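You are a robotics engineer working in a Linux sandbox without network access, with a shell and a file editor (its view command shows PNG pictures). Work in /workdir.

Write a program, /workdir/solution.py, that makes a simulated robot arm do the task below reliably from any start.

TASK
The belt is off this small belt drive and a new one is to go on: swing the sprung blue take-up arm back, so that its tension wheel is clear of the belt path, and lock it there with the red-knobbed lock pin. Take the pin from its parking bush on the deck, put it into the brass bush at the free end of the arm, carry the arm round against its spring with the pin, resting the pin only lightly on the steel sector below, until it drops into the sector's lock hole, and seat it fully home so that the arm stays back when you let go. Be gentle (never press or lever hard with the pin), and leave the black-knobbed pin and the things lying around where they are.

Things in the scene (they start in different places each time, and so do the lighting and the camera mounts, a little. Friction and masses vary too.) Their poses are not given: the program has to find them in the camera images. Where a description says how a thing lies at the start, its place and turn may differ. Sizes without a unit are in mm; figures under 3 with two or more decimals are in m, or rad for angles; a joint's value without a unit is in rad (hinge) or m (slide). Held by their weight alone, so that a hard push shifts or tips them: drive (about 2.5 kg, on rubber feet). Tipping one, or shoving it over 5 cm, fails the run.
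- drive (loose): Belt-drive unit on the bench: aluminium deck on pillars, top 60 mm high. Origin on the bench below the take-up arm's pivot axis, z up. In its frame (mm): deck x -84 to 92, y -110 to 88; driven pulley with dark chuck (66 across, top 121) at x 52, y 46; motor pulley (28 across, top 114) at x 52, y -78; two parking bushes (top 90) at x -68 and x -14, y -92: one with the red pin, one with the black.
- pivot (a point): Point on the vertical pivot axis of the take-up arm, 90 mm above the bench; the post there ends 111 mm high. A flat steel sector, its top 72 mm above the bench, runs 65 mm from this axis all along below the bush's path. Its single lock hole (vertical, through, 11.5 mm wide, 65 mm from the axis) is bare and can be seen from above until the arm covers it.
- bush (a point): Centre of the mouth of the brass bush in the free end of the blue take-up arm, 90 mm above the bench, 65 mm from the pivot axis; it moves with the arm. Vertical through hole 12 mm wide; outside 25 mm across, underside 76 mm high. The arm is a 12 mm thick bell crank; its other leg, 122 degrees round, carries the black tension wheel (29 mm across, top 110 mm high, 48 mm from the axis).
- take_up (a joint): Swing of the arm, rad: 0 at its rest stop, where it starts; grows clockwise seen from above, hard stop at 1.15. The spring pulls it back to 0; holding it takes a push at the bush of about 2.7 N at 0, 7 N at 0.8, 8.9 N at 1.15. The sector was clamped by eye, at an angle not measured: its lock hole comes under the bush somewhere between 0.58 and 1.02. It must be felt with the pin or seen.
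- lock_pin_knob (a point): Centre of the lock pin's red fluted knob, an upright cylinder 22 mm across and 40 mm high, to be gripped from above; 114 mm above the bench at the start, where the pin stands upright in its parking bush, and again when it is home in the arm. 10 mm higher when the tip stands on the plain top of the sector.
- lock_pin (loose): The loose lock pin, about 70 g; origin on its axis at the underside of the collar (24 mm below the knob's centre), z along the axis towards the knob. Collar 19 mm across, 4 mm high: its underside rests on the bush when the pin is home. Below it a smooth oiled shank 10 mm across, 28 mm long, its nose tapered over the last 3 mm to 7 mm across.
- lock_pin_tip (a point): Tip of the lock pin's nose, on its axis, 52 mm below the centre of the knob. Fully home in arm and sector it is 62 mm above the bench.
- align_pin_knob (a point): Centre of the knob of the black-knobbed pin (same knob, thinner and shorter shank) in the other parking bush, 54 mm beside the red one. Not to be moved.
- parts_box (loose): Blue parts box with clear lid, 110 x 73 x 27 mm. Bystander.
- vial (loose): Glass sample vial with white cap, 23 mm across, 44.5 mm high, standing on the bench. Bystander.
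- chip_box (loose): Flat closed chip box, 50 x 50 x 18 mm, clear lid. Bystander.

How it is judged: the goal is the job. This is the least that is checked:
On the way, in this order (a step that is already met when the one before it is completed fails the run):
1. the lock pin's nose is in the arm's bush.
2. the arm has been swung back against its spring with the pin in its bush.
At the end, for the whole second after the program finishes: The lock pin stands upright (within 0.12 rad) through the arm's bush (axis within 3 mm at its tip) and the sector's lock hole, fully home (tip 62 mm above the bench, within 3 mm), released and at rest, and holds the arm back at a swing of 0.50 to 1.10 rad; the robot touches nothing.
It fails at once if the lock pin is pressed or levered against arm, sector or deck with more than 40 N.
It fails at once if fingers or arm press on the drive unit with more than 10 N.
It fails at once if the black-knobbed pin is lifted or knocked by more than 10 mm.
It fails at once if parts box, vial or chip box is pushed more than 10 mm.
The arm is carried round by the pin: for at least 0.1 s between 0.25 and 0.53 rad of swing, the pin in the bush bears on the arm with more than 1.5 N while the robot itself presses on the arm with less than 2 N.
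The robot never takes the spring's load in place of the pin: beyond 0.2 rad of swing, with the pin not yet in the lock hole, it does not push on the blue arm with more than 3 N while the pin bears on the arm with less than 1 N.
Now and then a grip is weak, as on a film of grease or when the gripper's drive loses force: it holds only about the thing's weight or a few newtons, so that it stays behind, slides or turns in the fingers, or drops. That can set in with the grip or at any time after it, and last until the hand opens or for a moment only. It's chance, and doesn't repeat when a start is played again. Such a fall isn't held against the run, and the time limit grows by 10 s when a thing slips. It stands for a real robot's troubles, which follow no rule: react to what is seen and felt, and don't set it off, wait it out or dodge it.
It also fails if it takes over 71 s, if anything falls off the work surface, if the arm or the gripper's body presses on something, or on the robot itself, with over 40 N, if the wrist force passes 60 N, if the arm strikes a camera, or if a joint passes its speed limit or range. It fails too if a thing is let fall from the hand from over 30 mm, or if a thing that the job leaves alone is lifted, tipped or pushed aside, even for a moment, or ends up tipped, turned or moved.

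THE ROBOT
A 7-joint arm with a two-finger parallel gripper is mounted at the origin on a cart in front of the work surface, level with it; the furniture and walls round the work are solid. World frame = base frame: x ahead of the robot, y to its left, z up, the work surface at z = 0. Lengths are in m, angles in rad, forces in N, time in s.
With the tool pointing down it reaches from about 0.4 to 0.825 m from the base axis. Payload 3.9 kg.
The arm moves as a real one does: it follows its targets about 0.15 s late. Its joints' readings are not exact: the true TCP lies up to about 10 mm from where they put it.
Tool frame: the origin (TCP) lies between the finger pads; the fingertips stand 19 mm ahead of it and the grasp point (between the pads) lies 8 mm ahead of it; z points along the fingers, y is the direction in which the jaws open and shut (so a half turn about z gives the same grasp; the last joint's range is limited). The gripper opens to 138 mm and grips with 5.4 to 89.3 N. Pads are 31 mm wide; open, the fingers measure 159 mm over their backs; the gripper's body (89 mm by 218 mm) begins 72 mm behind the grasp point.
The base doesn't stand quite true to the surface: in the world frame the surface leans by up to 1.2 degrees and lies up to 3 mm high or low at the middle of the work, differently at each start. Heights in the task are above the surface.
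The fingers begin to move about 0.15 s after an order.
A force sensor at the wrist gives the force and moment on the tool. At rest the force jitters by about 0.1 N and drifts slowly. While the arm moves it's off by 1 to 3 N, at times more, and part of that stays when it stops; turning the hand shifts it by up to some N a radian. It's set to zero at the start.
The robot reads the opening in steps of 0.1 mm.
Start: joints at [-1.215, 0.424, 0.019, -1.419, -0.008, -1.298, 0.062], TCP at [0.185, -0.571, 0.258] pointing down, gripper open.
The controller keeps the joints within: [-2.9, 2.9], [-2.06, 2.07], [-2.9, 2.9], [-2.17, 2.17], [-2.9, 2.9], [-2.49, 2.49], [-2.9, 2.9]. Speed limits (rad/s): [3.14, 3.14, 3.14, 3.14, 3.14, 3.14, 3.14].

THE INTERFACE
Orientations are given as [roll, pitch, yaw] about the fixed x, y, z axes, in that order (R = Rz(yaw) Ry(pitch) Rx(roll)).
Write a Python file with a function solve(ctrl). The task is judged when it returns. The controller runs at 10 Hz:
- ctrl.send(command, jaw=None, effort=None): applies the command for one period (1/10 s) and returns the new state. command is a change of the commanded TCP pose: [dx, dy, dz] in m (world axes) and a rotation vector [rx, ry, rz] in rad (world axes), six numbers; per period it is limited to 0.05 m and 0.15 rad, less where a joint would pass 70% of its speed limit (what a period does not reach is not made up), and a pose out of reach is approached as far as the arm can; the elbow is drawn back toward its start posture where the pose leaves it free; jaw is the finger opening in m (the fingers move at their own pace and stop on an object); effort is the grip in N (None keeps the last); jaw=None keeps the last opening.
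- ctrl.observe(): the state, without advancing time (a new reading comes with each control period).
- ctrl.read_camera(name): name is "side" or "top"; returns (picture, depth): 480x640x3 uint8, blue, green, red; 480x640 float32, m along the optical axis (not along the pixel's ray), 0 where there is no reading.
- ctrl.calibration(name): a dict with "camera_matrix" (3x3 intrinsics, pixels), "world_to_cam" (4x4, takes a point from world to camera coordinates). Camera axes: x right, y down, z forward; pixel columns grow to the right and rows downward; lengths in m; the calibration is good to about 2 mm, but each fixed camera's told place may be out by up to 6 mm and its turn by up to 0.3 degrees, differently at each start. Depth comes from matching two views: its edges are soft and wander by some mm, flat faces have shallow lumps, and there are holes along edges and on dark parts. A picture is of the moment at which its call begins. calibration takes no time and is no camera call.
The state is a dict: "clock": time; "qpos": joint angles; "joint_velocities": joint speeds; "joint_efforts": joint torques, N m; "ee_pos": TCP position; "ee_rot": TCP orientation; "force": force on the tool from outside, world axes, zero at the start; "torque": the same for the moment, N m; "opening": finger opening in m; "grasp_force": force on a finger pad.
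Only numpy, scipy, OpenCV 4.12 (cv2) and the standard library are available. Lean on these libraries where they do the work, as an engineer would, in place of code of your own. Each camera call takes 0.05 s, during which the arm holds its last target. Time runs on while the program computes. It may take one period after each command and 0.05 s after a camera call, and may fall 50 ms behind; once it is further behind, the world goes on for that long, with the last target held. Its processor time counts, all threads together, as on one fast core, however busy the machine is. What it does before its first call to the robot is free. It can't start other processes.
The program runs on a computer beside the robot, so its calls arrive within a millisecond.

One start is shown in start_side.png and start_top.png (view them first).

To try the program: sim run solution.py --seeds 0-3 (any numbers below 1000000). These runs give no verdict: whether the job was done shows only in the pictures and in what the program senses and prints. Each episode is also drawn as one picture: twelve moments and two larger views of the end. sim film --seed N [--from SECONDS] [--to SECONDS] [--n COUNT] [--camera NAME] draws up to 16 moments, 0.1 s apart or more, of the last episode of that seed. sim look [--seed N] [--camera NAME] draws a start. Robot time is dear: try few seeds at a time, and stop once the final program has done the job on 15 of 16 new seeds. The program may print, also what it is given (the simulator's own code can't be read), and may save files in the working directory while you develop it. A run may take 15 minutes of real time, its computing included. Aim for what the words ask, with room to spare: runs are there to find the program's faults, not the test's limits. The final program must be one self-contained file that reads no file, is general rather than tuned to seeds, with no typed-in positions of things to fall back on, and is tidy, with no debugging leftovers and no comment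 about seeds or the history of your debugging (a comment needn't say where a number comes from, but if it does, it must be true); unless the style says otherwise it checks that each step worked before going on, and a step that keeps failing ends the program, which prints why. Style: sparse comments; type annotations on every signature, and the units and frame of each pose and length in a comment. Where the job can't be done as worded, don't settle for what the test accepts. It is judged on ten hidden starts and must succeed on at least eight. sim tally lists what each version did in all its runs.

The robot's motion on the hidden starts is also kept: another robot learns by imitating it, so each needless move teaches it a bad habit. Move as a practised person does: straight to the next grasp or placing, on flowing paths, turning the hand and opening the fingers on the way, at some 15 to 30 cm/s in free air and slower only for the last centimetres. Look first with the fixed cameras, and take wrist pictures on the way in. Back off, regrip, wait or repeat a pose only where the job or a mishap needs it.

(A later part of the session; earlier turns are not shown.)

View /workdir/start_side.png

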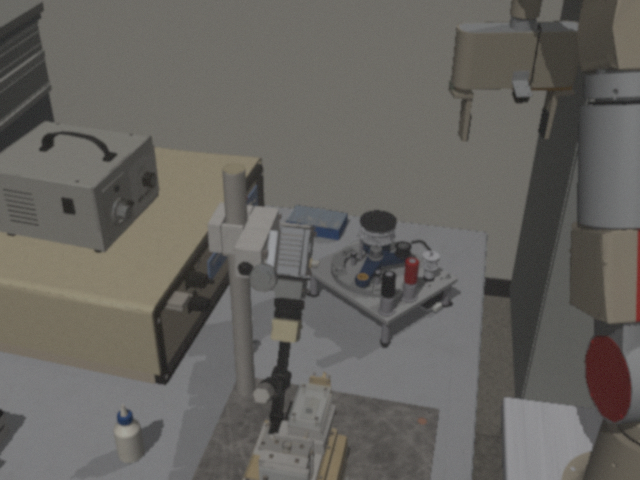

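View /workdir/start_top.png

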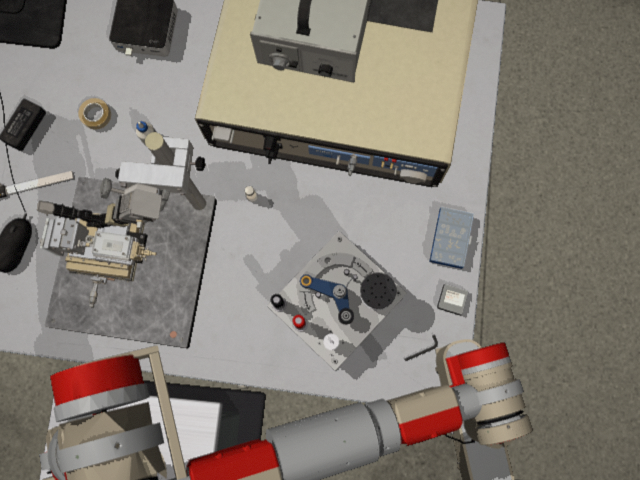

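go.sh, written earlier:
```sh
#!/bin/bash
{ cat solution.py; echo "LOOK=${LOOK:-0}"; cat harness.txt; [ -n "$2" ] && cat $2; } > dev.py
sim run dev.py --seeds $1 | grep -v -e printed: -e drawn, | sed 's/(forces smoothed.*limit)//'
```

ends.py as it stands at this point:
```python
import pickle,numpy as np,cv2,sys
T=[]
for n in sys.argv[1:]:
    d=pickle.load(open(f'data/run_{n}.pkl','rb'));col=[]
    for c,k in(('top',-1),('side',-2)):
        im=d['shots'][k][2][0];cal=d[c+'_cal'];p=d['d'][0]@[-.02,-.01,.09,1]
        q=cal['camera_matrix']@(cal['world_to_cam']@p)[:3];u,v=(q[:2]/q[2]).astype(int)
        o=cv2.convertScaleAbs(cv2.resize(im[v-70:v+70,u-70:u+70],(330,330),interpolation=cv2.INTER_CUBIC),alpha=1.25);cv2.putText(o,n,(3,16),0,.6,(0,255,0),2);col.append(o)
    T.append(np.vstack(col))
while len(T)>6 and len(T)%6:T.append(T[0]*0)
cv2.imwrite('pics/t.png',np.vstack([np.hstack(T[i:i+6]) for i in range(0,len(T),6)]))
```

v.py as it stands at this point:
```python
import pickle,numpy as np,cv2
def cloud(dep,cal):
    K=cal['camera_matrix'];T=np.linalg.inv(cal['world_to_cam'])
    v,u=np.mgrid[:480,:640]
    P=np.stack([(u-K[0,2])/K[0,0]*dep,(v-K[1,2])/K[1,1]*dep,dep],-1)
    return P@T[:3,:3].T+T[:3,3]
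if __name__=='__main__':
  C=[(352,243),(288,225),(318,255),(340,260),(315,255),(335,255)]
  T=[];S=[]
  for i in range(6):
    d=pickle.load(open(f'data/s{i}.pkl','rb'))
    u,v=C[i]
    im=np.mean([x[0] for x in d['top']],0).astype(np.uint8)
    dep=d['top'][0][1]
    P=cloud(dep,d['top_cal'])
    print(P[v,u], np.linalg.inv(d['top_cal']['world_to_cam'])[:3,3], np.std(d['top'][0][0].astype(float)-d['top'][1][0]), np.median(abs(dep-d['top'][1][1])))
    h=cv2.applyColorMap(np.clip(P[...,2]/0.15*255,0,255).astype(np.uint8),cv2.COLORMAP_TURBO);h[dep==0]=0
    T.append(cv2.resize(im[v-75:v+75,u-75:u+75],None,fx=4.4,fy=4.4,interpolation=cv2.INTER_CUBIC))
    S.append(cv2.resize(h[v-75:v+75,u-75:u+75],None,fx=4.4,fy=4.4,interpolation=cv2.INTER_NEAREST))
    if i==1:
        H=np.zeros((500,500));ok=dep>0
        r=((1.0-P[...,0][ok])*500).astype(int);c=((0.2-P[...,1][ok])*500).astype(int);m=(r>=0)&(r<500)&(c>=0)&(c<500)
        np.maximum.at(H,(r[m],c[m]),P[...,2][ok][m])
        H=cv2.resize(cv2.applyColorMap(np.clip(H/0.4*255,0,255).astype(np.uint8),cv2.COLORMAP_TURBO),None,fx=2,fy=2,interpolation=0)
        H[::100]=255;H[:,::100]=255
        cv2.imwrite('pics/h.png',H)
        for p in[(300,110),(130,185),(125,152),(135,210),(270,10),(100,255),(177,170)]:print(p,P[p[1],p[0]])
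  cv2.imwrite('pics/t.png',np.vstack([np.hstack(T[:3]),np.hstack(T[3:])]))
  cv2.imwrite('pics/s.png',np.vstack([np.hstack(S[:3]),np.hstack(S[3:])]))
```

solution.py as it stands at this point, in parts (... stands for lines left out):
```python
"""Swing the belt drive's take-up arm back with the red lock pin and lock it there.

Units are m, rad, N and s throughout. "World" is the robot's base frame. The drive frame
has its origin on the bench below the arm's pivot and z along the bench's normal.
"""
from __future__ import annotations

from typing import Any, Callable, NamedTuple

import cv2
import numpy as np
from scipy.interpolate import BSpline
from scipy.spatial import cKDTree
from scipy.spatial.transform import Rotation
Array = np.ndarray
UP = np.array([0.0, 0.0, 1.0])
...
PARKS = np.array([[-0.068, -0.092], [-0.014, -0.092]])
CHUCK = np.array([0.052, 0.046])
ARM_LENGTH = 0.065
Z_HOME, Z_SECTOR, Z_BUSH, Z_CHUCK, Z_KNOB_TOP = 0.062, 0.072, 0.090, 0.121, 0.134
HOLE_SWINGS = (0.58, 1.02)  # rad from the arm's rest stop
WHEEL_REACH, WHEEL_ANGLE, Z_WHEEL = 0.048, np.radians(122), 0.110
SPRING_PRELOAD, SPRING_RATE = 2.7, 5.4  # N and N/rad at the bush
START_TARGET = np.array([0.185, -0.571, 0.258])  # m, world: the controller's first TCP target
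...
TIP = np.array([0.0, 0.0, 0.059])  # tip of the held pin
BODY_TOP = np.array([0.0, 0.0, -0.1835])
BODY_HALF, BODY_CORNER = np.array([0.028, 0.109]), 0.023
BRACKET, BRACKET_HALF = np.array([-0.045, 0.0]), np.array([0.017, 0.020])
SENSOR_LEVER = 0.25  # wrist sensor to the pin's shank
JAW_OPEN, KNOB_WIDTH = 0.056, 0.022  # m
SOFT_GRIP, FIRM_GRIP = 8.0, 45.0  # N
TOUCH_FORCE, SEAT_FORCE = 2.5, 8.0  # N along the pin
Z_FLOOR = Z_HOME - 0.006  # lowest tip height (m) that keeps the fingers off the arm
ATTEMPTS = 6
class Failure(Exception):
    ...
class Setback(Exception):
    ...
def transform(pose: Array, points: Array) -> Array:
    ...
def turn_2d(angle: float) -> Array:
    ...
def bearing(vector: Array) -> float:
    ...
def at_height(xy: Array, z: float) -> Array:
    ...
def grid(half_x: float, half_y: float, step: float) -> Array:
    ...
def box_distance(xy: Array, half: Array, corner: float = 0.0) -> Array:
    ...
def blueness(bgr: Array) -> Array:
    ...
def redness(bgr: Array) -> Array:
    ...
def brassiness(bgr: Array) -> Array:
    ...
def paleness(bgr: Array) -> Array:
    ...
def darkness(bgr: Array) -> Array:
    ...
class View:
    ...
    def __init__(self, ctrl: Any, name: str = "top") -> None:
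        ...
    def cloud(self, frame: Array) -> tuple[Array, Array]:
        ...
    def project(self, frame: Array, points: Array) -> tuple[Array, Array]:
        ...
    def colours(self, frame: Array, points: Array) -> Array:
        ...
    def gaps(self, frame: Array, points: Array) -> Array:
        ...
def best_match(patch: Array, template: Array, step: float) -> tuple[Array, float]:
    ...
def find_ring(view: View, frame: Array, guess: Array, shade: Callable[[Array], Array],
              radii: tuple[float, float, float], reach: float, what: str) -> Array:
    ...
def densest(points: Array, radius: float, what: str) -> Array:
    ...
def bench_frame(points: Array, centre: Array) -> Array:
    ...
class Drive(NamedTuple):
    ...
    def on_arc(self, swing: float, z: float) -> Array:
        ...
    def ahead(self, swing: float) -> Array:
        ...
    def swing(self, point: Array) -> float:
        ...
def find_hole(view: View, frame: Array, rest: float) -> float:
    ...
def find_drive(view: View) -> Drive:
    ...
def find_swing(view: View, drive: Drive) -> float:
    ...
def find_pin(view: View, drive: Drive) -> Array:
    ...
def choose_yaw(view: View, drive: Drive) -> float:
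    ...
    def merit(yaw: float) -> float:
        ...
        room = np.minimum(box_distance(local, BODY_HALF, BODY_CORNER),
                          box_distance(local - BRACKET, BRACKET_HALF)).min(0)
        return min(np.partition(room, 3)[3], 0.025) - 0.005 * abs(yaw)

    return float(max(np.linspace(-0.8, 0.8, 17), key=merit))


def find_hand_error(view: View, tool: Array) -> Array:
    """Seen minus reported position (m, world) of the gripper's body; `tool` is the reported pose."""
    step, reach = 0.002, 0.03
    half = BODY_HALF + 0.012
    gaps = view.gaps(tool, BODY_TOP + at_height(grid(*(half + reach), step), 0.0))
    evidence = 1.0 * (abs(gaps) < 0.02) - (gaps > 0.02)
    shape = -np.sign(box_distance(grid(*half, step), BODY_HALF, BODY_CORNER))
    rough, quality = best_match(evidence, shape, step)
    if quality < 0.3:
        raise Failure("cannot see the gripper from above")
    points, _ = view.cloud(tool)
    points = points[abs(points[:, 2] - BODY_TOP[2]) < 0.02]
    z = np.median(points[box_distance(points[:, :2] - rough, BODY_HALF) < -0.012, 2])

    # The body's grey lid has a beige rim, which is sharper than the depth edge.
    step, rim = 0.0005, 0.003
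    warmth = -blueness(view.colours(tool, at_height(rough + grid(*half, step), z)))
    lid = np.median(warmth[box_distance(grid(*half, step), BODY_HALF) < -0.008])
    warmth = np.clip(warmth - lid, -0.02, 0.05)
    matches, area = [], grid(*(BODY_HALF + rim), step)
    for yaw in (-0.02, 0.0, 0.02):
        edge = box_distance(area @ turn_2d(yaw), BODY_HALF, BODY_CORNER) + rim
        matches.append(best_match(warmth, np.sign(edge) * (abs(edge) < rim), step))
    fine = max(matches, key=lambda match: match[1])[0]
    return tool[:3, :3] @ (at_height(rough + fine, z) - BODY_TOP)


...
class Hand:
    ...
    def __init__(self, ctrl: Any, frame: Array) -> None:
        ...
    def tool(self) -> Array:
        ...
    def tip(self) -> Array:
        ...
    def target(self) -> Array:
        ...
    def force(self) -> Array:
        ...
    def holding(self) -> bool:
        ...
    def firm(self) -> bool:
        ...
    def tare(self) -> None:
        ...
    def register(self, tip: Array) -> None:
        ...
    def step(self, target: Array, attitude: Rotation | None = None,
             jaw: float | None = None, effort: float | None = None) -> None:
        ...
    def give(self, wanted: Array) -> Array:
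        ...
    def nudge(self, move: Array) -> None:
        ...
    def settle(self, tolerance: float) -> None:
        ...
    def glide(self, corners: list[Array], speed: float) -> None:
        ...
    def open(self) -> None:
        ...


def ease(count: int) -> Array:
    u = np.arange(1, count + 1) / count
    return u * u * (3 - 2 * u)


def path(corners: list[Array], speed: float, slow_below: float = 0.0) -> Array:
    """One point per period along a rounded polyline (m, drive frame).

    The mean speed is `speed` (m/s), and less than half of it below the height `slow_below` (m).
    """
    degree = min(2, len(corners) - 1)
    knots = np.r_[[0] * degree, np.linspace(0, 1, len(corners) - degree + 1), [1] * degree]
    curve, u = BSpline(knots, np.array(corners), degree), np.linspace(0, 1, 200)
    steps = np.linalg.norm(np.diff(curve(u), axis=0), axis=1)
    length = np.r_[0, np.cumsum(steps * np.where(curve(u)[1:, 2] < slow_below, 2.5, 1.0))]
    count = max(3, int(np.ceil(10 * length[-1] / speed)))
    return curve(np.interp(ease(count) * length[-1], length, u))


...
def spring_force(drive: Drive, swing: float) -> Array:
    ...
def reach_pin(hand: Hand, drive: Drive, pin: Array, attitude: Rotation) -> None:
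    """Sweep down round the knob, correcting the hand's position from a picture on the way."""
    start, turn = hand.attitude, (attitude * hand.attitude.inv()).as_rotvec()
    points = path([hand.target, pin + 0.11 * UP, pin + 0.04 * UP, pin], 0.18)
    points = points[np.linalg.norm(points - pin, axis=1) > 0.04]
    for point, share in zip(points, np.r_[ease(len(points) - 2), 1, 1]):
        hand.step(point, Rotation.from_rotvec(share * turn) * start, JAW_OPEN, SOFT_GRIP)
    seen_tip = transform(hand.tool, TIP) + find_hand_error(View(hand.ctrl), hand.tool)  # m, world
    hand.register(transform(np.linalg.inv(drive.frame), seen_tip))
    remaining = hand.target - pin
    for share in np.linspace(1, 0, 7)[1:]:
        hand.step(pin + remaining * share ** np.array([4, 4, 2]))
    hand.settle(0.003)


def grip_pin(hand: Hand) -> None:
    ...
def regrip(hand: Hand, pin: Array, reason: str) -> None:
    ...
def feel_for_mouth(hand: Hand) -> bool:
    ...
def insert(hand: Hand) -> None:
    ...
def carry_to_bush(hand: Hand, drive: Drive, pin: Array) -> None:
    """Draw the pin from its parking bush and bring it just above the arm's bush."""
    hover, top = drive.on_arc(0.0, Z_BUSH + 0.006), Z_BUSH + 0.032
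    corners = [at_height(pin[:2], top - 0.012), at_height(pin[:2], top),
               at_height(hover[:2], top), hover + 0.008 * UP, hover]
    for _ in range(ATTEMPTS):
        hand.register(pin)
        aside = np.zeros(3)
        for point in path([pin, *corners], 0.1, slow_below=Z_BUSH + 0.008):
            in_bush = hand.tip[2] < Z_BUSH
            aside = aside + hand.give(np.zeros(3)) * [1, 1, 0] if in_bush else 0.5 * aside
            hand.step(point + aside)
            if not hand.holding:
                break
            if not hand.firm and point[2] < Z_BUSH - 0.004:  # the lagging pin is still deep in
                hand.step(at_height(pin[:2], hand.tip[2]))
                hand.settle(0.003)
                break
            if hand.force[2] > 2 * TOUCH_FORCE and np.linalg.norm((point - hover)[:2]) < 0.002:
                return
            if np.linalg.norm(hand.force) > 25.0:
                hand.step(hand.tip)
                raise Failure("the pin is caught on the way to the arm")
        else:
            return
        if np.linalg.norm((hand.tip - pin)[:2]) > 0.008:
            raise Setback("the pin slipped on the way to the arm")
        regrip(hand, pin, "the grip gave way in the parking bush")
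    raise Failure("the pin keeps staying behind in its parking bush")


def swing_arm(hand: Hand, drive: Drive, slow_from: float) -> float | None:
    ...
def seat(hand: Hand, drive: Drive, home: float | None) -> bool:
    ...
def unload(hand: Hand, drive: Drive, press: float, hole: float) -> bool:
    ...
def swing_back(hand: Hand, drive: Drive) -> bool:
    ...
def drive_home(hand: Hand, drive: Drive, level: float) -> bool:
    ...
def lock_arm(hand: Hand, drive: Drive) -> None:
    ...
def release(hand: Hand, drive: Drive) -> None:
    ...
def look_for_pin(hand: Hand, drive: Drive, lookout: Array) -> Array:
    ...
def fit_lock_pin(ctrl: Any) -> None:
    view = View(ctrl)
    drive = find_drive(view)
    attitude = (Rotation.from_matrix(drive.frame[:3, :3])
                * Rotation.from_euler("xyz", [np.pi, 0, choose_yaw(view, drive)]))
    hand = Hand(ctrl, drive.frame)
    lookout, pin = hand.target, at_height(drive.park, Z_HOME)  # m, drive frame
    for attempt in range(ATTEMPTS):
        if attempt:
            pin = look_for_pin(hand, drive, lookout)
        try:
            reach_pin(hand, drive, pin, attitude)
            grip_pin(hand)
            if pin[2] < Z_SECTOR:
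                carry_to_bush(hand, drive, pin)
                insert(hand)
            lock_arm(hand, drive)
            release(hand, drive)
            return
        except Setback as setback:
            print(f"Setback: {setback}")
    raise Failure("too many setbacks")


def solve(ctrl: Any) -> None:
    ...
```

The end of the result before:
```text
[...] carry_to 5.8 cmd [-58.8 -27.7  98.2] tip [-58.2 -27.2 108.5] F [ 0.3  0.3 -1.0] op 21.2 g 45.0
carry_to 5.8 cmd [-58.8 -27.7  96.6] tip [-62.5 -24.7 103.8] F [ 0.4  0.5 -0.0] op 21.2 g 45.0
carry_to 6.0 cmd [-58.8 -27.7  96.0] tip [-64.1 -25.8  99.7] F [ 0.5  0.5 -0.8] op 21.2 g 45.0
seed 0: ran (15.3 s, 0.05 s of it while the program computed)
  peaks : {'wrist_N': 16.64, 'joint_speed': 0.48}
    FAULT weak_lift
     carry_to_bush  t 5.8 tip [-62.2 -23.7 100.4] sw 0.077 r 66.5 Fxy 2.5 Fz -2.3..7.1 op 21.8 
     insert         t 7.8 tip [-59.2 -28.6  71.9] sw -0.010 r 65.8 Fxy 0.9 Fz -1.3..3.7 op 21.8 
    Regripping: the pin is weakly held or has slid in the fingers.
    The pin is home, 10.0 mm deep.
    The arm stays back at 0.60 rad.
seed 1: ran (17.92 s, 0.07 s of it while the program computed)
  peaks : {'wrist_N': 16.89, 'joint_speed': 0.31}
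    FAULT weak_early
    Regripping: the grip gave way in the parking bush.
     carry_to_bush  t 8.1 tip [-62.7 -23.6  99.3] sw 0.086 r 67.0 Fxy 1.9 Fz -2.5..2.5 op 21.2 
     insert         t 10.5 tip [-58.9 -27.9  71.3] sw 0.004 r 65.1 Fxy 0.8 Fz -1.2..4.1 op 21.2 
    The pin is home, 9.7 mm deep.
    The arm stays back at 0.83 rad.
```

```bash
cd /workdir; cat > f5.txt <<'E'
def carry_to_bush(h,d,p):
    View(h.ctrl,'side');View(h.ctrl,'top');h.register(p)
    for i in range(1,20): h.step(p+.002*i*UP)
    raise Failure('end of test')
E
./go.sh 208 f5.txt | head -3; tail -19 data/log_0458.txt | sed -E 's/sw .* F/F/'; python3 - <<'E'
import pickle,cv2,numpy as np
d=pickle.load(open('data/run_0458.pkl','rb'))
a=d['shots'][2][2][0][0:340,140:420];b=d['shots'][3][2][0][60:400,20:360]
cv2.imwrite('pics/t.png',cv2.convertScaleAbs(cv2.resize(np.hstack([a,b]),None,fx=3,fy=3,interpolation=2),alpha=1.25))
E
```

View /workdir/pics/t.png

```text
seed 208: ran (7.37 s, 0.07 s of it while the program computed)
  peaks : {'wrist_N': 13.54, 'joint_speed': 0.42}
    drive [ 445.1 -274.6   -2.8] yaw -149 park -68 rest 205.2 hole 0.600 cpu 0.063
         4.2 cmd [-68.0 -92.0  64.0] tip [-67.8 -92.0  62.0] F [-1.9 -2.2  3.8] op 21.2 g 45.0
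         4.3 cmd [-68.0 -92.0  66.0] tip [-67.8 -92.0  62.0] F [-1.3 -1.0  2.5] op 21.2 g 45.0
         4.4 cmd [-68.0 -92.0  68.0] tip [-67.8 -91.9  62.0] F [-1.3 -1.0  1.5] op 21.2 g 45.0
         4.5 cmd [-68.0 -92.0  70.0] tip [-66.9 -92.8  62.3] F [-2.3  0.2 -1.6] op 21.2 g 45.0
         4.6 cmd [-68.0 -92.0  72.0] tip [-66.9 -93.1  64.6] F [-2.0  0.1 -1.3] op 21.2 g 45.0
         4.7 cmd [-68.0 -92.0  74.0] tip [-67.0 -92.7  68.0] F [-1.6  0.3 -1.6] op 21.2 g 45.0
         4.8 cmd [-68.0 -92.0  76.0] tip [-66.8 -92.7  70.5] F [-2.5  1.2 -5.4] op 21.2 g 45.0
         4.9 cmd [-68.0 -92.0  78.0] tip [-66.4 -92.6  72.5] F [-3.5  2.3 -9.7] op 21.2 g 45.0
         5.0 cmd [-68.0 -92.0  80.0] tip [-65.9 -92.7  74.4] F [ -4.9   3.0 -12.4] op 21.2 g 45.0
         5.1 cmd [-68.0 -92.0  82.0] tip [-65.4 -92.6  77.7] F [-4.7 -0.2 -5.8] op 21.2 g 45.0
         5.2 cmd [-68.0 -92.0  84.0] tip [-65.4 -92.4  80.8] F [-4.6 -1.8 -4.9] op 21.2 g 45.0
         5.3 cmd [-68.0 -92.0  86.0] tip [-65.3 -92.3  82.7] F [-4.3 -1.2 -6.3] op 21.2 g 45.0
         5.4 cmd [-68.0 -92.0  88.0] tip [-65.2 -92.3  84.5] F [-3.9 -0.6 -6.5] op 21.2 g 45.0
         5.5 cmd [-68.0 -92.0  90.0] tip [-65.1 -92.3  86.5] F [-3.3 -0.1 -6.4] op 21.2 g 45.0
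         5.6 cmd [-68.0 -92.0  92.0] tip [-64.4 -91.9  89.5] F [-0.5 -0.2 -0.9] op 21.2 g 45.0
         5.7 cmd [-68.0 -92.0  94.0] tip [-64.3 -90.5  91.5] F [ 1.2  1.0 -2.6] op 21.2 g 45.0
         5.8 cmd [-68.0 -92.0  96.0] tip [-64.4 -89.8  93.4] F [ 1.2  1.0 -2.7] op 21.2 g 45.0
         5.9 cmd [-68.0 -92.0  98.0] tip [-64.6 -89.8  95.3] F [ 1.2  0.9 -2.2] op 21.2 g 45.0
         6.0 cmd [-68.0 -92.0 100.0] tip [-64.8 -90.0  97.2] F [ 1.2  0.9 -2.1] op 21.2 g 45.0
```

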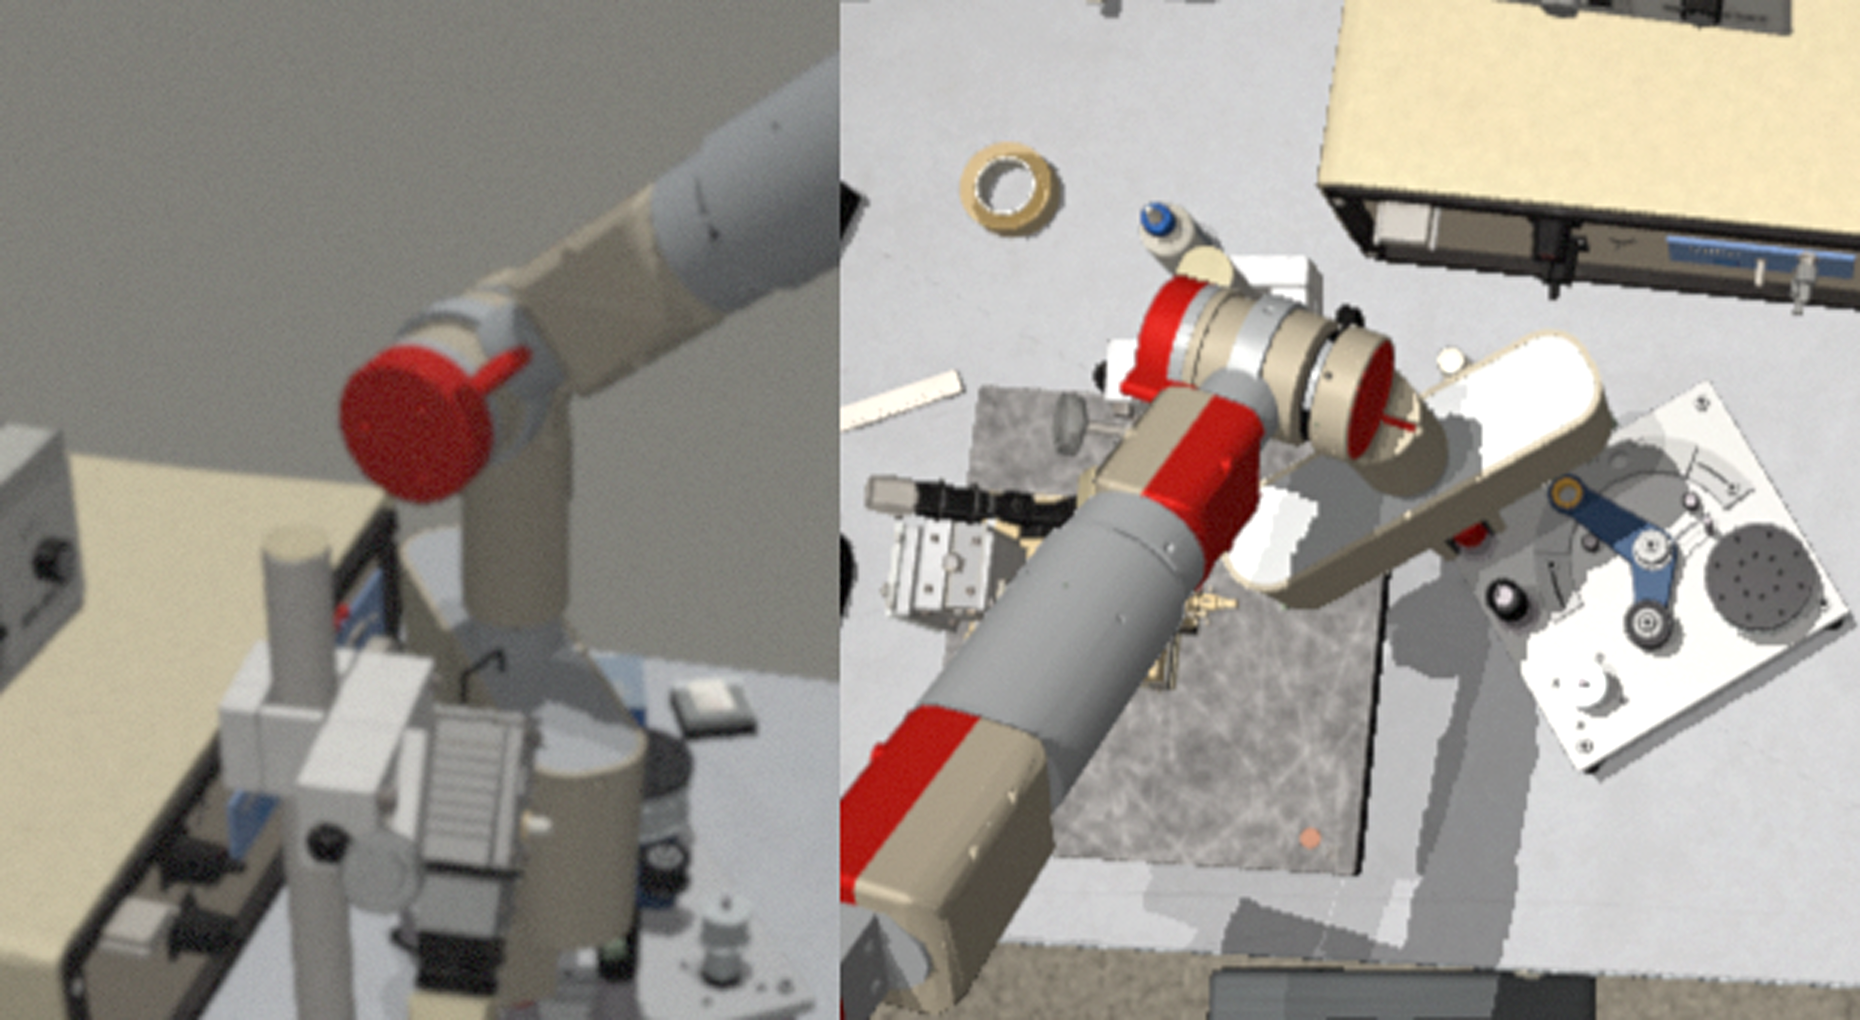

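```bash
cd /workdir; cat > t5.py <<'E'
import solution as S,pickle,numpy as np,cv2,glob
np.set_printoptions(precision=0,suppress=True,linewidth=200)
class C:
    def __init__(s,d,k): s.d=d;s.k=k
    def read_camera(s,n): return s.d['shots'][s.k][2]
    def calibration(s,n): return s.d[n+'_cal']
for fn in sorted(glob.glob('data/run_*.pkl')):
    d=pickle.load(open(fn,'rb'));v=S.View(C(d,0));dr=S.find_drive(v);P,_=v.cloud(dr.frame)
    t=P[(P[:,2]>.175)&(P[:,2]<.4)&(np.linalg.norm(P[:,:2],axis=1)<.3)]
    st=np.array([dr.park,dr.on_arc(0,0)[:2],dr.on_arc(dr.hole,0)[:2]]);A=[];B=[]
    for y in np.linspace(-.8,.8,9):
        l=(t[:,:2]-st[:,None])@S.turn_2d(y)
        A.append(np.sort(S.box_distance(l,S.BODY_HALF,.023).min(0))[3]);B.append(np.sort(S.box_distance(l-S.BRACKET,S.BRACKET_HALF).min(0))[3])
    print(fn[-8:-4],np.array(A)*1e3,np.array(B)*1e3,S.choose_yaw(v,dr))
d=pickle.load(open('data/run_0458.pkl','rb'));dr=S.find_drive(S.View(C(d,0)));T=[]
for k,n in((0,'top'),(2,'side'),(3,'top')):
    P,_=S.View(C(d,k),n).cloud(dr.frame);im=np.zeros((640,640,3),np.uint8)
    t=P[(P[:,2]>.14)&(P[:,2]<.4)];t=t[np.argsort(-t[:,2])]
    col=cv2.applyColorMap(((t[:,2:]-.14)/.26*255).astype(np.uint8),cv2.COLORMAP_TURBO)[:,0]
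    for p,c in zip((t[:,:2]-dr.park)*[2000,-2000]+320,col): cv2.circle(im,tuple(p.astype(int)),2,c.tolist(),-1)
    cv2.rectangle(im,(320-56,320-218),(376,538),(255,255,255));cv2.rectangle(im,(320-124,280),(264,360),(255,255,255));T.append(im)
cv2.imwrite('pics/t.png',np.hstack(T))
E
python3 t5.py
```

View /workdir/pics/t.png

```text
0458 [-23. -16. -16. -12.   2.  19.  31.  32.  27.] [37. 25. 19. 15.  4. -2. -3. -2. -3.] 0.0
0851 [ 66.  80.  95. 110. 115. 107.  93.  76.  61.] [86. 81. 80. 83. 81. 80. 83. 91. 96.] 0.0
0946 [ 97. 106. 118. 134. 150. 165. 162. 146. 132.] [161. 151. 143. 138. 137. 138. 138. 137. 138.] 0.0
1569 [ 59.  73.  83.  97. 113. 122. 115. 100.  86.] [106.  98.  93.  88.  87.  89.  89.  87.  89.] 0.0
1595 [20. 34. 50. 65. 80. 78. 71. 60. 46.] [58. 48. 44. 44. 46. 44. 44. 49. 53.] 0.0
1826 [ 59.  74.  88. 103. 107.  95.  83.  69.  56.] [80. 75. 74. 77. 75. 74. 77. 85. 89.] 0.0
2596 [ 54.  55.  62.  71.  81.  95. 112. 123. 112.] [148. 142. 134. 122. 112. 104.  99.  99. 101.] 0.0
2682 [ 77.  79.  85.  93. 106. 121. 127. 113. 101.] [137. 133. 132. 134. 127. 122. 121. 123. 123.] 0.0
2736 [-4.  5.  6. 12. 25. 42. 58. 72. 75.] [86. 80. 71. 59. 49. 41. 39. 42. 41.] 0.0
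3230 [-19. -16. -17. -10.   7.  23.  37.  50.  55.] [66. 60. 52. 42. 31. 22. 21. 23. 21.] 0.19999999999999996
4645 [ 94. 101. 110. 124. 140. 143. 129. 122. 129.] [163. 152. 143. 137. 135. 136. 137. 135. 136.] 0.0
5804 [ 85.  99. 114. 131. 144. 151. 147. 131. 114.] [136. 127. 120. 115. 114. 117. 116. 114. 117.] 0.0
6636 [25. 38. 51. 65. 74. 61. 44. 30. 20.] [47. 42. 43. 45. 43. 43. 49. 48. 52.] 0.0
8331 [ 56.  68.  83.  97. 111. 126. 130. 119. 103.] [118. 108. 102.  99.  95.  94.  96.  95.  94.] 0.0
8550 [ 44.  51.  64.  79.  94. 110. 121. 120. 110.] [120. 108.  99.  93.  89.  87.  87.  89.  87.] 0.0
9266 [ 36.  42.  53.  67.  82.  97. 112. 115. 106.] [116. 104.  94.  87.  84.  81.  80.  81.  81.] 0.0
bad5 [ 36.  42.  53.  67.  82.  97. 112. 115. 106.] [116. 104.  94.  87.  84.  81.  80.  81.  81.] 0.0
```

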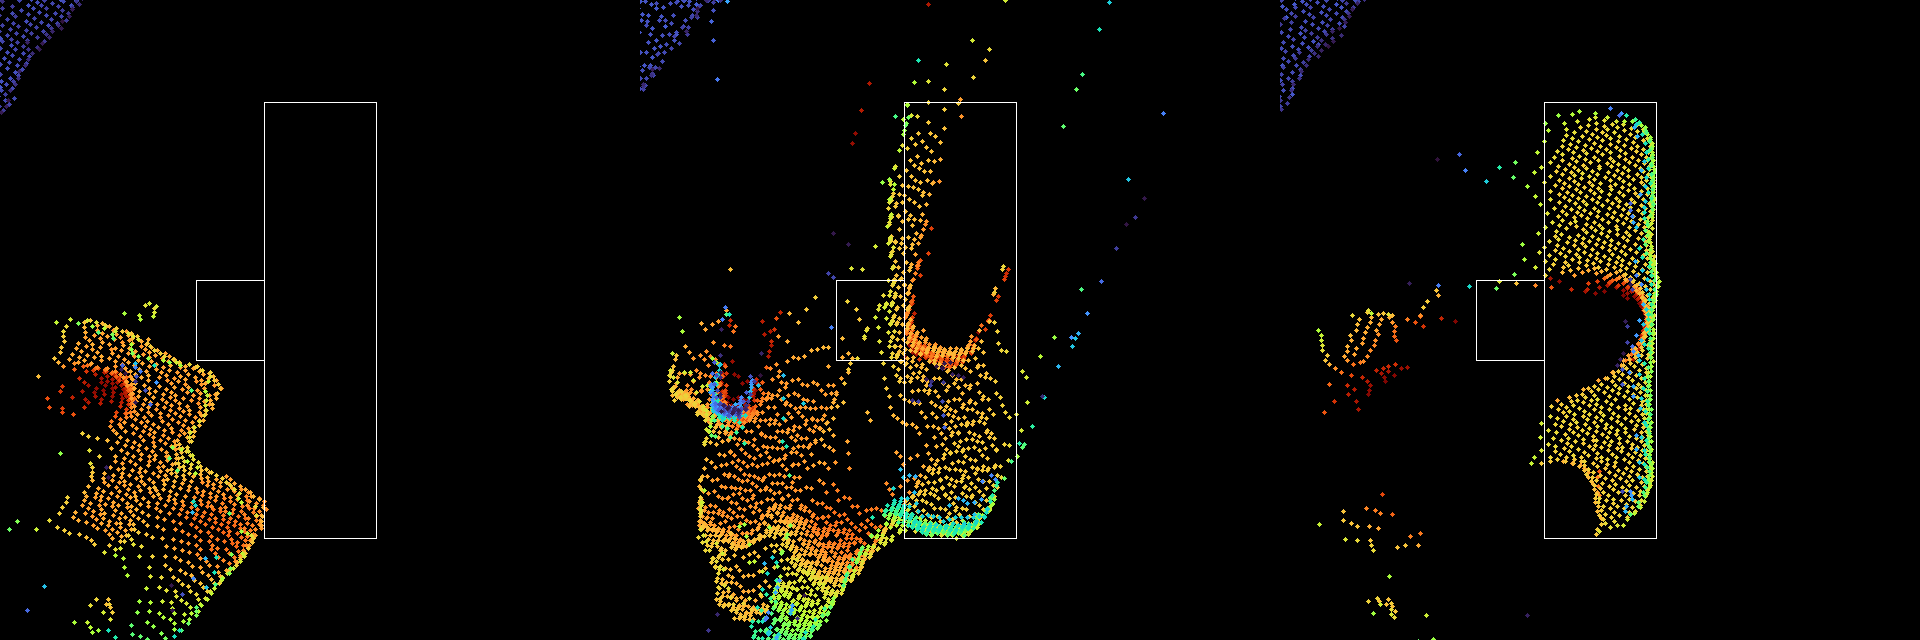

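```bash
cd /workdir; python3 - <<'E'
s=open('solution.py').read()
def R(b,a):
    global s
    assert s.count(a)==1,a
    s=s.replace(a,b)
R('''def path(corners: list[Array], speed: float) -> Array:
    """One point per period along a rounded polyline (m), at mean `speed` (m/s)."""
''','''def path(corners: list[Array], speed: float, slow_below: float = 0.0) -> Array:
    """One point per period along a rounded polyline (m, drive frame).

    The mean speed is `speed` (m/s), and less than half of it below the height `slow_below` (m).
    """
''')
R('''    length = np.r_[0, np.cumsum(np.linalg.norm(np.diff(curve(u), axis=0), axis=1))]
''','''    steps = np.linalg.norm(np.diff(curve(u), axis=0), axis=1)
    length = np.r_[0, np.cumsum(steps * np.where(curve(u)[1:, 2] < slow_below, 2.5, 1.0))]
''')
R('''        for point in path([pin, *corners], 0.09):
            hand.step(point)
''','''        aside = np.zeros(3)
        for point in path([pin, *corners], 0.1, slow_below=Z_BUSH + 0.008):
            in_bush = hand.tip[2] < Z_BUSH
            aside = aside + hand.give(np.zeros(3)) * [1, 1, 0] if in_bush else 0.5 * aside
            hand.step(point + aside)
''')
def F(name,nxt,new):
    global s
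    s=s[:s.index('def '+name+'(')]+new+('\n\n' if new else '')+s[s.index('def '+nxt+'('):]
F('choose_yaw','find_hand_error','''def choose_attitude(view: View, drive: Drive, state: dict[str, Any]) -> Rotation:
    """Hand attitude (world) that keeps the gripper's body and bracket clear of the furniture.

    Yaws are in rad, drive frame; at 0 and at pi the spring pushes square on a pad.
    """
    points, _ = view.cloud(drive.frame)
    tall = points[(points[:, 2] > 0.175) & (points[:, 2] < 0.40), :2]
    stations = np.array([drive.park, drive.on_arc(0, 0)[:2], drive.on_arc(drive.hole, 0)[:2]])
    around = (tall - stations[:, None]).reshape(-1, 2)
    around = around[np.linalg.norm(around, axis=1) < 0.15]
    base_turn = bearing(transform(drive.frame, at_height(drive.park, 0.0))) - bearing(state["ee_pos"])
    start = Rotation.from_euler("xyz", state["ee_rot"])
    options = []
    for flip, skew in product((0.0, np.pi), np.linspace(-0.8, 0.8, 17)):
        attitude = (Rotation.from_matrix(drive.frame[:3, :3])
                    * Rotation.from_euler("xyz", [np.pi, 0, flip + skew]))
        last_joint = state["qpos"][6] + base_turn - (attitude * start.inv()).as_rotvec()[2]
        local = around @ turn_2d(flip + skew)
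        gaps = np.minimum(box_distance(local, BODY_HALF, BODY_CORNER),
                          box_distance(local - BRACKET, BRACKET_HALF))
        room = min(np.partition(gaps, 3)[3], 0.025) if len(gaps) > 3 else 0.025  # m
        if abs(last_joint) < 2.7 and room > 0:
            options.append((room - 0.005 * abs(skew) - 0.0015 * flip, attitude))
    if not options:
        raise Failure("there is no room for the gripper above the pin")
    return max(options, key=lambda option: option[0])[1]
''')
R("from itertools import product\nfrom typing","from typing")
R('''    attitude = choose_attitude(view, drive, ctrl.observe())
''','''    attitude = (Rotation.from_matrix(drive.frame[:3, :3])
                * Rotation.from_euler("xyz", [np.pi, 0, choose_yaw(view, drive)]))
''')
R('''    for speed in np.linspace(0.18, 0.08, 11):  # m/s; the turn has to end before the hand arrives
        points = path([hand.target, pin + 0.11 * UP, pin + 0.04 * UP, pin], speed)
        turning = int(np.sum(np.linalg.norm((points - pin)[:, :2], axis=1) > 0.03))
        if turning >= 12 * np.linalg.norm(turn):
            break
    points = points[np.linalg.norm(points - pin, axis=1) > 0.04]
    for point, share in zip(points, np.r_[ease(turning), np.ones(len(points))]):
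''','''    points = path([hand.target, pin + 0.11 * UP, pin + 0.04 * UP, pin], 0.18)
    points = points[np.linalg.norm(points - pin, axis=1) > 0.04]
    for point, share in zip(points, np.r_[ease(len(points) - 2), 1, 1]):
''')
open('solution.py','w').write(s)
E
cat > f6.txt <<'E'
_ca=choose_attitude
def choose_attitude(v,d,s):
    r=_ca(v,d,s);print(' yaw %.2f'%bearing(d.frame[:3,:3].T@r.as_matrix()[:,0]));return r
E
./go.sh 208 f6.txt; ./go.sh 0 f6.txt
```

```text
seed 208: ran (15.7 s, 0.05 s of it while the program computed)
  peaks : {'wrist_N': 14.09, 'joint_speed': 0.24}
    drive [ 445.1 -274.6   -2.8] yaw -149 park -68 rest 205.2 hole 0.600 cpu 0.054
     yaw -2.84
     handerr [ 3.3  4.3 -5.1] cpu 0.040
     reach_pin      t 4.0 tip [-67.6 -91.3  62.7] sw -0.494 r 113.6 Fxy 0.8 Fz -1.1..1.8 op 56.1 
     grip_pin       t 4.5 tip [-67.2 -94.2  60.3] sw -0.511 r 115.7 Fxy 0.7 Fz -0.5..3.2 op 21.2 
     carry_to_bush  t 6.2 tip [-58.5 -20.9 102.3] sw 0.097 r 62.1 Fxy 0.7 Fz -1.7..0.5 op 21.2 
     insert         t 8.7 tip [-59.5 -27.4  71.6] sw 0.008 r 65.6 Fxy 0.9 Fz -1.5..2.6 op 21.2 
     swing_arm      t 11.2 tip [-66.1  11.6  69.7] sw 0.614 r 67.1 Fxy 6.6 Fz -0.3..4.2 op 21.2 0.07099744524629607
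     seat           t 12.8 tip [-66.1  13.1  61.2] sw 0.636 r 67.4 Fxy 9.3 Fz 1.7..9.8 op 21.2 True
     unload         t 13.3 tip [-66.5  11.1  61.3] sw 0.605 r 67.4 Fxy 7.6 Fz 6.1..13.0 op 21.2 True
    The pin is home, 9.8 mm deep.
      find_swing 0.5299999999999997 cpu 0.000
    The arm stays back at 0.53 rad.
     release        t 14.2 tip [-65.9  11.5 117.0] sw 0.612 r 66.9 Fxy 2.2 Fz -0.9..7.0 op 56.1 
    log 0458
1 run
seed 0: ran (14.41 s, 0.06 s of it while the program computed)
  peaks : {'wrist_N': 15.6, 'joint_speed': 0.51}
    drive [ 484.5 -382.0    3.9] yaw -154 park -14 rest 205.3 hole 0.673 cpu 0.054
     yaw 0.00
     handerr [1.6 5.0 1.6] cpu 0.043
     reach_pin      t 3.1 tip [-15.4 -92.6  62.8] sw -0.965 r 93.8 Fxy 1.4 Fz -0.8..1.7 op 56.1 
     grip_pin       t 3.6 tip [-14.6 -92.6  61.4] sw -0.974 r 93.8 Fxy 1.4 Fz -0.4..2.8 op 21.3 
     carry_to_bush  t 5.4 tip [-62.5 -23.1 102.5] sw 0.086 r 66.6 Fxy 2.7 Fz -3.7..4.2 op 21.3 
     insert         t 7.6 tip [-59.5 -28.1  71.6] sw -0.001 r 65.8 Fxy 1.0 Fz -1.0..4.5 op 21.3 
     swing_arm      t 9.9 tip [-65.1  13.2  69.8] sw 0.640 r 66.5 Fxy 7.2 Fz -0.3..6.0 op 21.3 0.07115784276970341
     seat           t 11.3 tip [-65.0  14.3  61.4] sw 0.657 r 66.6 Fxy 9.7 Fz 2.1..10.0 op 21.3 True
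     unload         t 12.1 tip [-65.3  12.3  61.4] sw 0.627 r 66.5 Fxy 7.8 Fz 6.2..14.6 op 21.3 True
    The pin is home, 9.8 mm deep.
      find_swing 0.5999999999999996 cpu 0.000
    The arm stays back at 0.60 rad.
     release        t 13.0 tip [-66.0  12.2 116.8] sw 0.623 r 67.1 Fxy 1.9 Fz -1.3..6.1 op 56.1 
    log 2682
1 run
```

```bash
cd /workdir; sim run solution.py --seeds 300-315 | sed 's/(forces smoothed.*limit)//' | grep -v -e printed -e drawn,; python3 - <<'E'
import cv2,numpy as np,glob,ast
T=[cv2.resize(cv2.imread(glob.glob(f'pics/film_*_{s}.png')[0])[800:1030,170:470],(450,345),interpolation=2) for s in range(300,316)]
cv2.imwrite('pics/s.png',np.vstack([np.hstack(T[i:i+4]) for i in range(0,16,4)]))
s=open('solution.py').read();import re
for n in ast.walk(ast.parse(s)):
    if isinstance(n,ast.FunctionDef):
        if n.returns is None or any(a.annotation is None and a.arg!='self' for a in n.args.args): print('unannotated',n.name)
        if len(re.findall(r'\b'+n.name+r'\b',s))<2: print('unused',n.name)
print([w for w in set(re.findall(r'\b[A-Z][A-Z_]{2,}\b',s)) if len(re.findall(r'\b'+w+r'\b',s))<2])
E
sim tally | tail -8
```

View /workdir/pics/s.png

```text
seed 300: ran (14.9 s, 0.05 s of it while the program computed)
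  peaks : {'wrist_N': 15.07, 'joint_speed': 0.43}
    The pin is home, 9.6 mm deep.
    The arm stays back at 0.61 rad.
seed 301: ran (14.12 s, 0.07 s of it while the program computed)
  peaks : {'wrist_N': 14.98, 'joint_speed': 0.38}
    The pin is home, 9.8 mm deep.
    The arm stays back at 0.63 rad.
seed 302: ran (14.11 s, 0.06 s of it while the program computed)
  peaks : {'wrist_N': 15.92, 'joint_speed': 0.46}
    The pin is home, 9.8 mm deep.
    The arm stays back at 0.59 rad.
seed 303: ran (15.0 s, 0.05 s of it while the program computed)
  peaks : {'wrist_N': 16.26, 'joint_speed': 0.44}
    The pin is home, 9.7 mm deep.
    The arm stays back at 0.75 rad.
seed 304: ran (13.6 s, 0.05 s of it while the program computed)
  peaks : {'wrist_N': 16.01, 'joint_speed': 0.35}
    The pin is home, 9.8 mm deep.
    The arm stays back at 0.75 rad.
seed 305: ran (13.51 s, 0.06 s of it while the program computed)
  peaks : {'wrist_N': 15.03, 'joint_speed': 0.41}
    The pin is home, 9.8 mm deep.
    The arm stays back at 0.53 rad.
seed 306: ran (14.21 s, 0.06 s of it while the program computed)
  peaks : {'wrist_N': 16.01, 'joint_speed': 0.33}
    The pin is home, 9.8 mm deep.
    The arm stays back at 0.68 rad.
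seed 307: ran (14.4 s, 0.05 s of it while the program computed)
  peaks : {'wrist_N': 15.75, 'joint_speed': 0.34}
    The pin is home, 9.7 mm deep.
    The arm stays back at 0.87 rad.
seed 308: ran (14.51 s, 0.06 s of it while the program computed)
  peaks : {'wrist_N': 16.92, 'joint_speed': 0.47}
    The pin is home, 9.7 mm deep.
    The arm stays back at 0.85 rad.
seed 309: ran (16.1 s, 0.05 s of it while the program computed)
  peaks : {'wrist_N': 13.93, 'joint_speed': 0.45}
    The pin is home, 9.3 mm deep.
    The arm stays back at 0.91 rad.
seed 310: ran (14.3 s, 0.05 s of it while the program computed)
  peaks : {'wrist_N': 15.48, 'joint_speed': 0.39}
    The pin is home, 9.7 mm deep.
    The arm stays back at 0.81 rad.
seed 311: ran (15.2 s, 0.05 s of it while the program computed)
  peaks : {'wrist_N': 17.11, 'joint_speed': 0.4}
    The pin is home, 9.6 mm deep.
    The arm stays back at 0.90 rad.
seed 312: ran (14.9 s, 0.05 s of it while the program computed)
  peaks : {'wrist_N': 12.32, 'joint_speed': 0.48}
    The pin is home, 9.5 mm deep.
    The arm stays back at 0.71 rad.
seed 313: ran (15.4 s, 0.05 s of it while the program computed)
  peaks : {'wrist_N': 15.14, 'joint_speed': 0.42}
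    The pin is home, 9.5 mm deep.
    The arm stays back at 0.68 rad.
seed 314: ran (13.7 s, 0.05 s of it while the program computed)
  peaks : {'wrist_N': 15.65, 'joint_speed': 0.41}
    The pin is home, 9.8 mm deep.
    The arm stays back at 0.58 rad.
seed 315: ran (13.7 s, 0.05 s of it while the program computed)
  peaks : {'wrist_N': 14.05, 'joint_speed': 0.37}
    The pin is home, 9.9 mm deep.
    The arm stays back at 0.56 rad.
16 run
unused solve
['INTER_NEAREST', 'TM_CCORR', 'TCP', 'INTER_LINEAR']
version 16, solution.py: 16 runs, on seeds 200-215; peak wrist force 17 N, highest fall 35 mm, largest shift of a thing to be left alone 0 mm
version 17, dev.py: 1 runs, on seeds 208; peak wrist force 10 N, highest fall 31 mm, largest shift of a thing to be left alone 0 mm
version 18, dev.py: 1 runs, on seeds 208; peak wrist force 14 N, highest fall 0 mm, largest shift of a thing to be left alone 0 mm
version 19, dev.py: 1 runs, on seeds 208; peak wrist force 15 N, highest fall 0 mm, largest shift of a thing to be left alone 0 mm
version 20, dev.py: 2 runs, on seeds 0-1; peak wrist force 17 N, highest fall 5 mm, largest shift of a thing to be left alone 0 mm
version 21, dev.py: 1 runs, on seeds 208; peak wrist force 14 N, highest fall 0 mm, largest shift of a thing to be left alone 0 mm
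version 22, dev.py: 2 runs, on seeds 0,208; peak wrist force 16 N, highest fall 0 mm, largest shift of a thing to be left alone 0 mm
version 23, solution.py as it stands: 16 runs, on seeds 300-315; peak wrist force 17 N, highest fall 0 mm, largest shift of a thing to be left alone 0 mm
```

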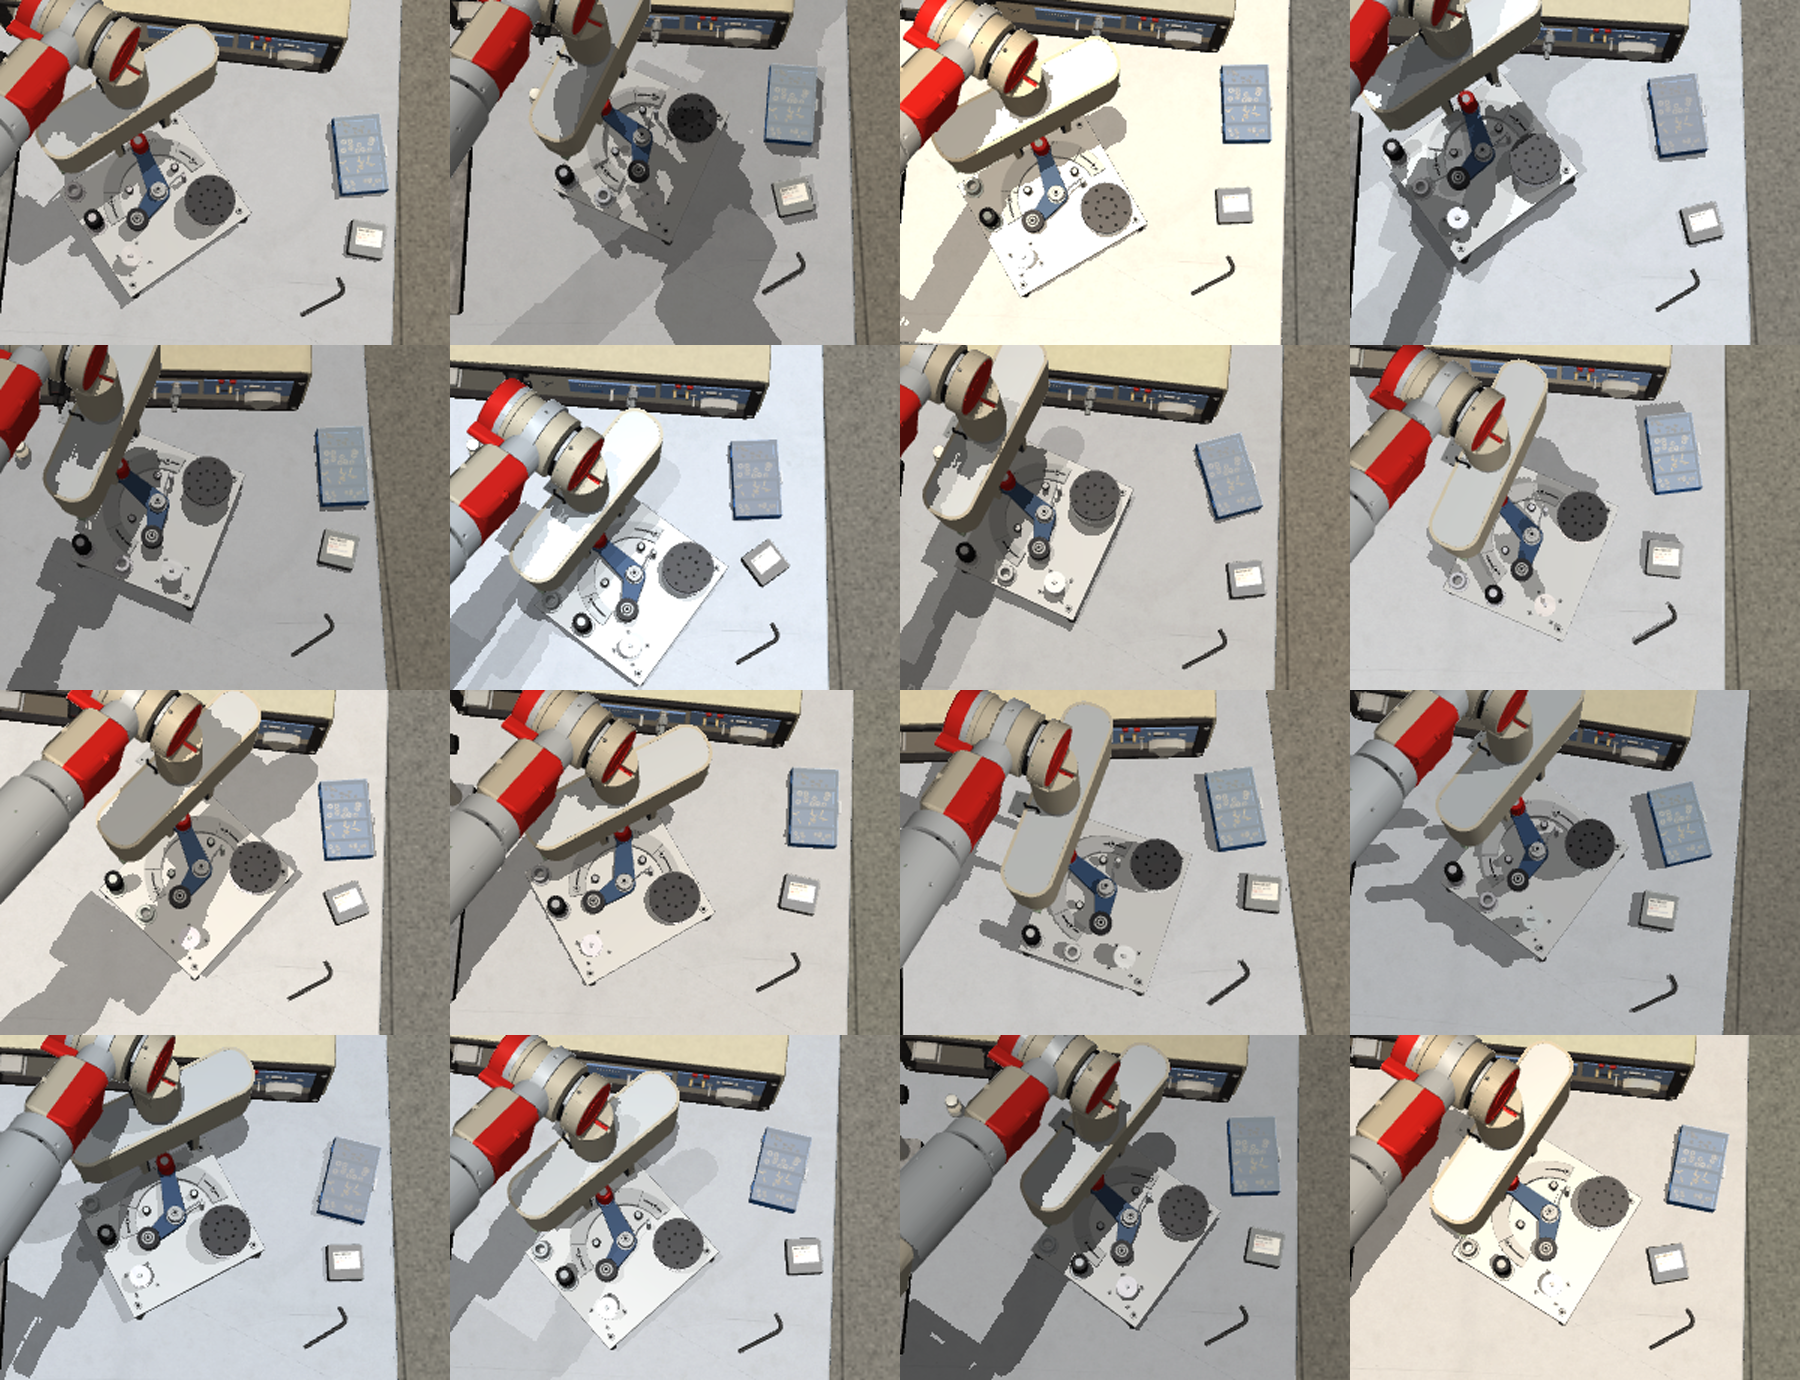

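```bash
cd /workdir; { cat solution.py; cat <<'E'
def solve(ctrl):
    v=View(ctrl);d=find_drive(v);c=v.colours(d.frame,at_height(CHUCK+grid(.02,.02,.002),Z_CHUCK)).max(-1);print('chuck brightness',np.percentile(c,[50,90]))
E
} > chk.py; sim run chk.py --seeds 302-303 | grep -e seed -e chuck
```

```text
seed 302: ran (1.35 s)
    chuck brightness [88.10839844 90.87109375]
seed 303: ran (1.35 s)
    chuck brightness [79.0625    80.3359375]
```

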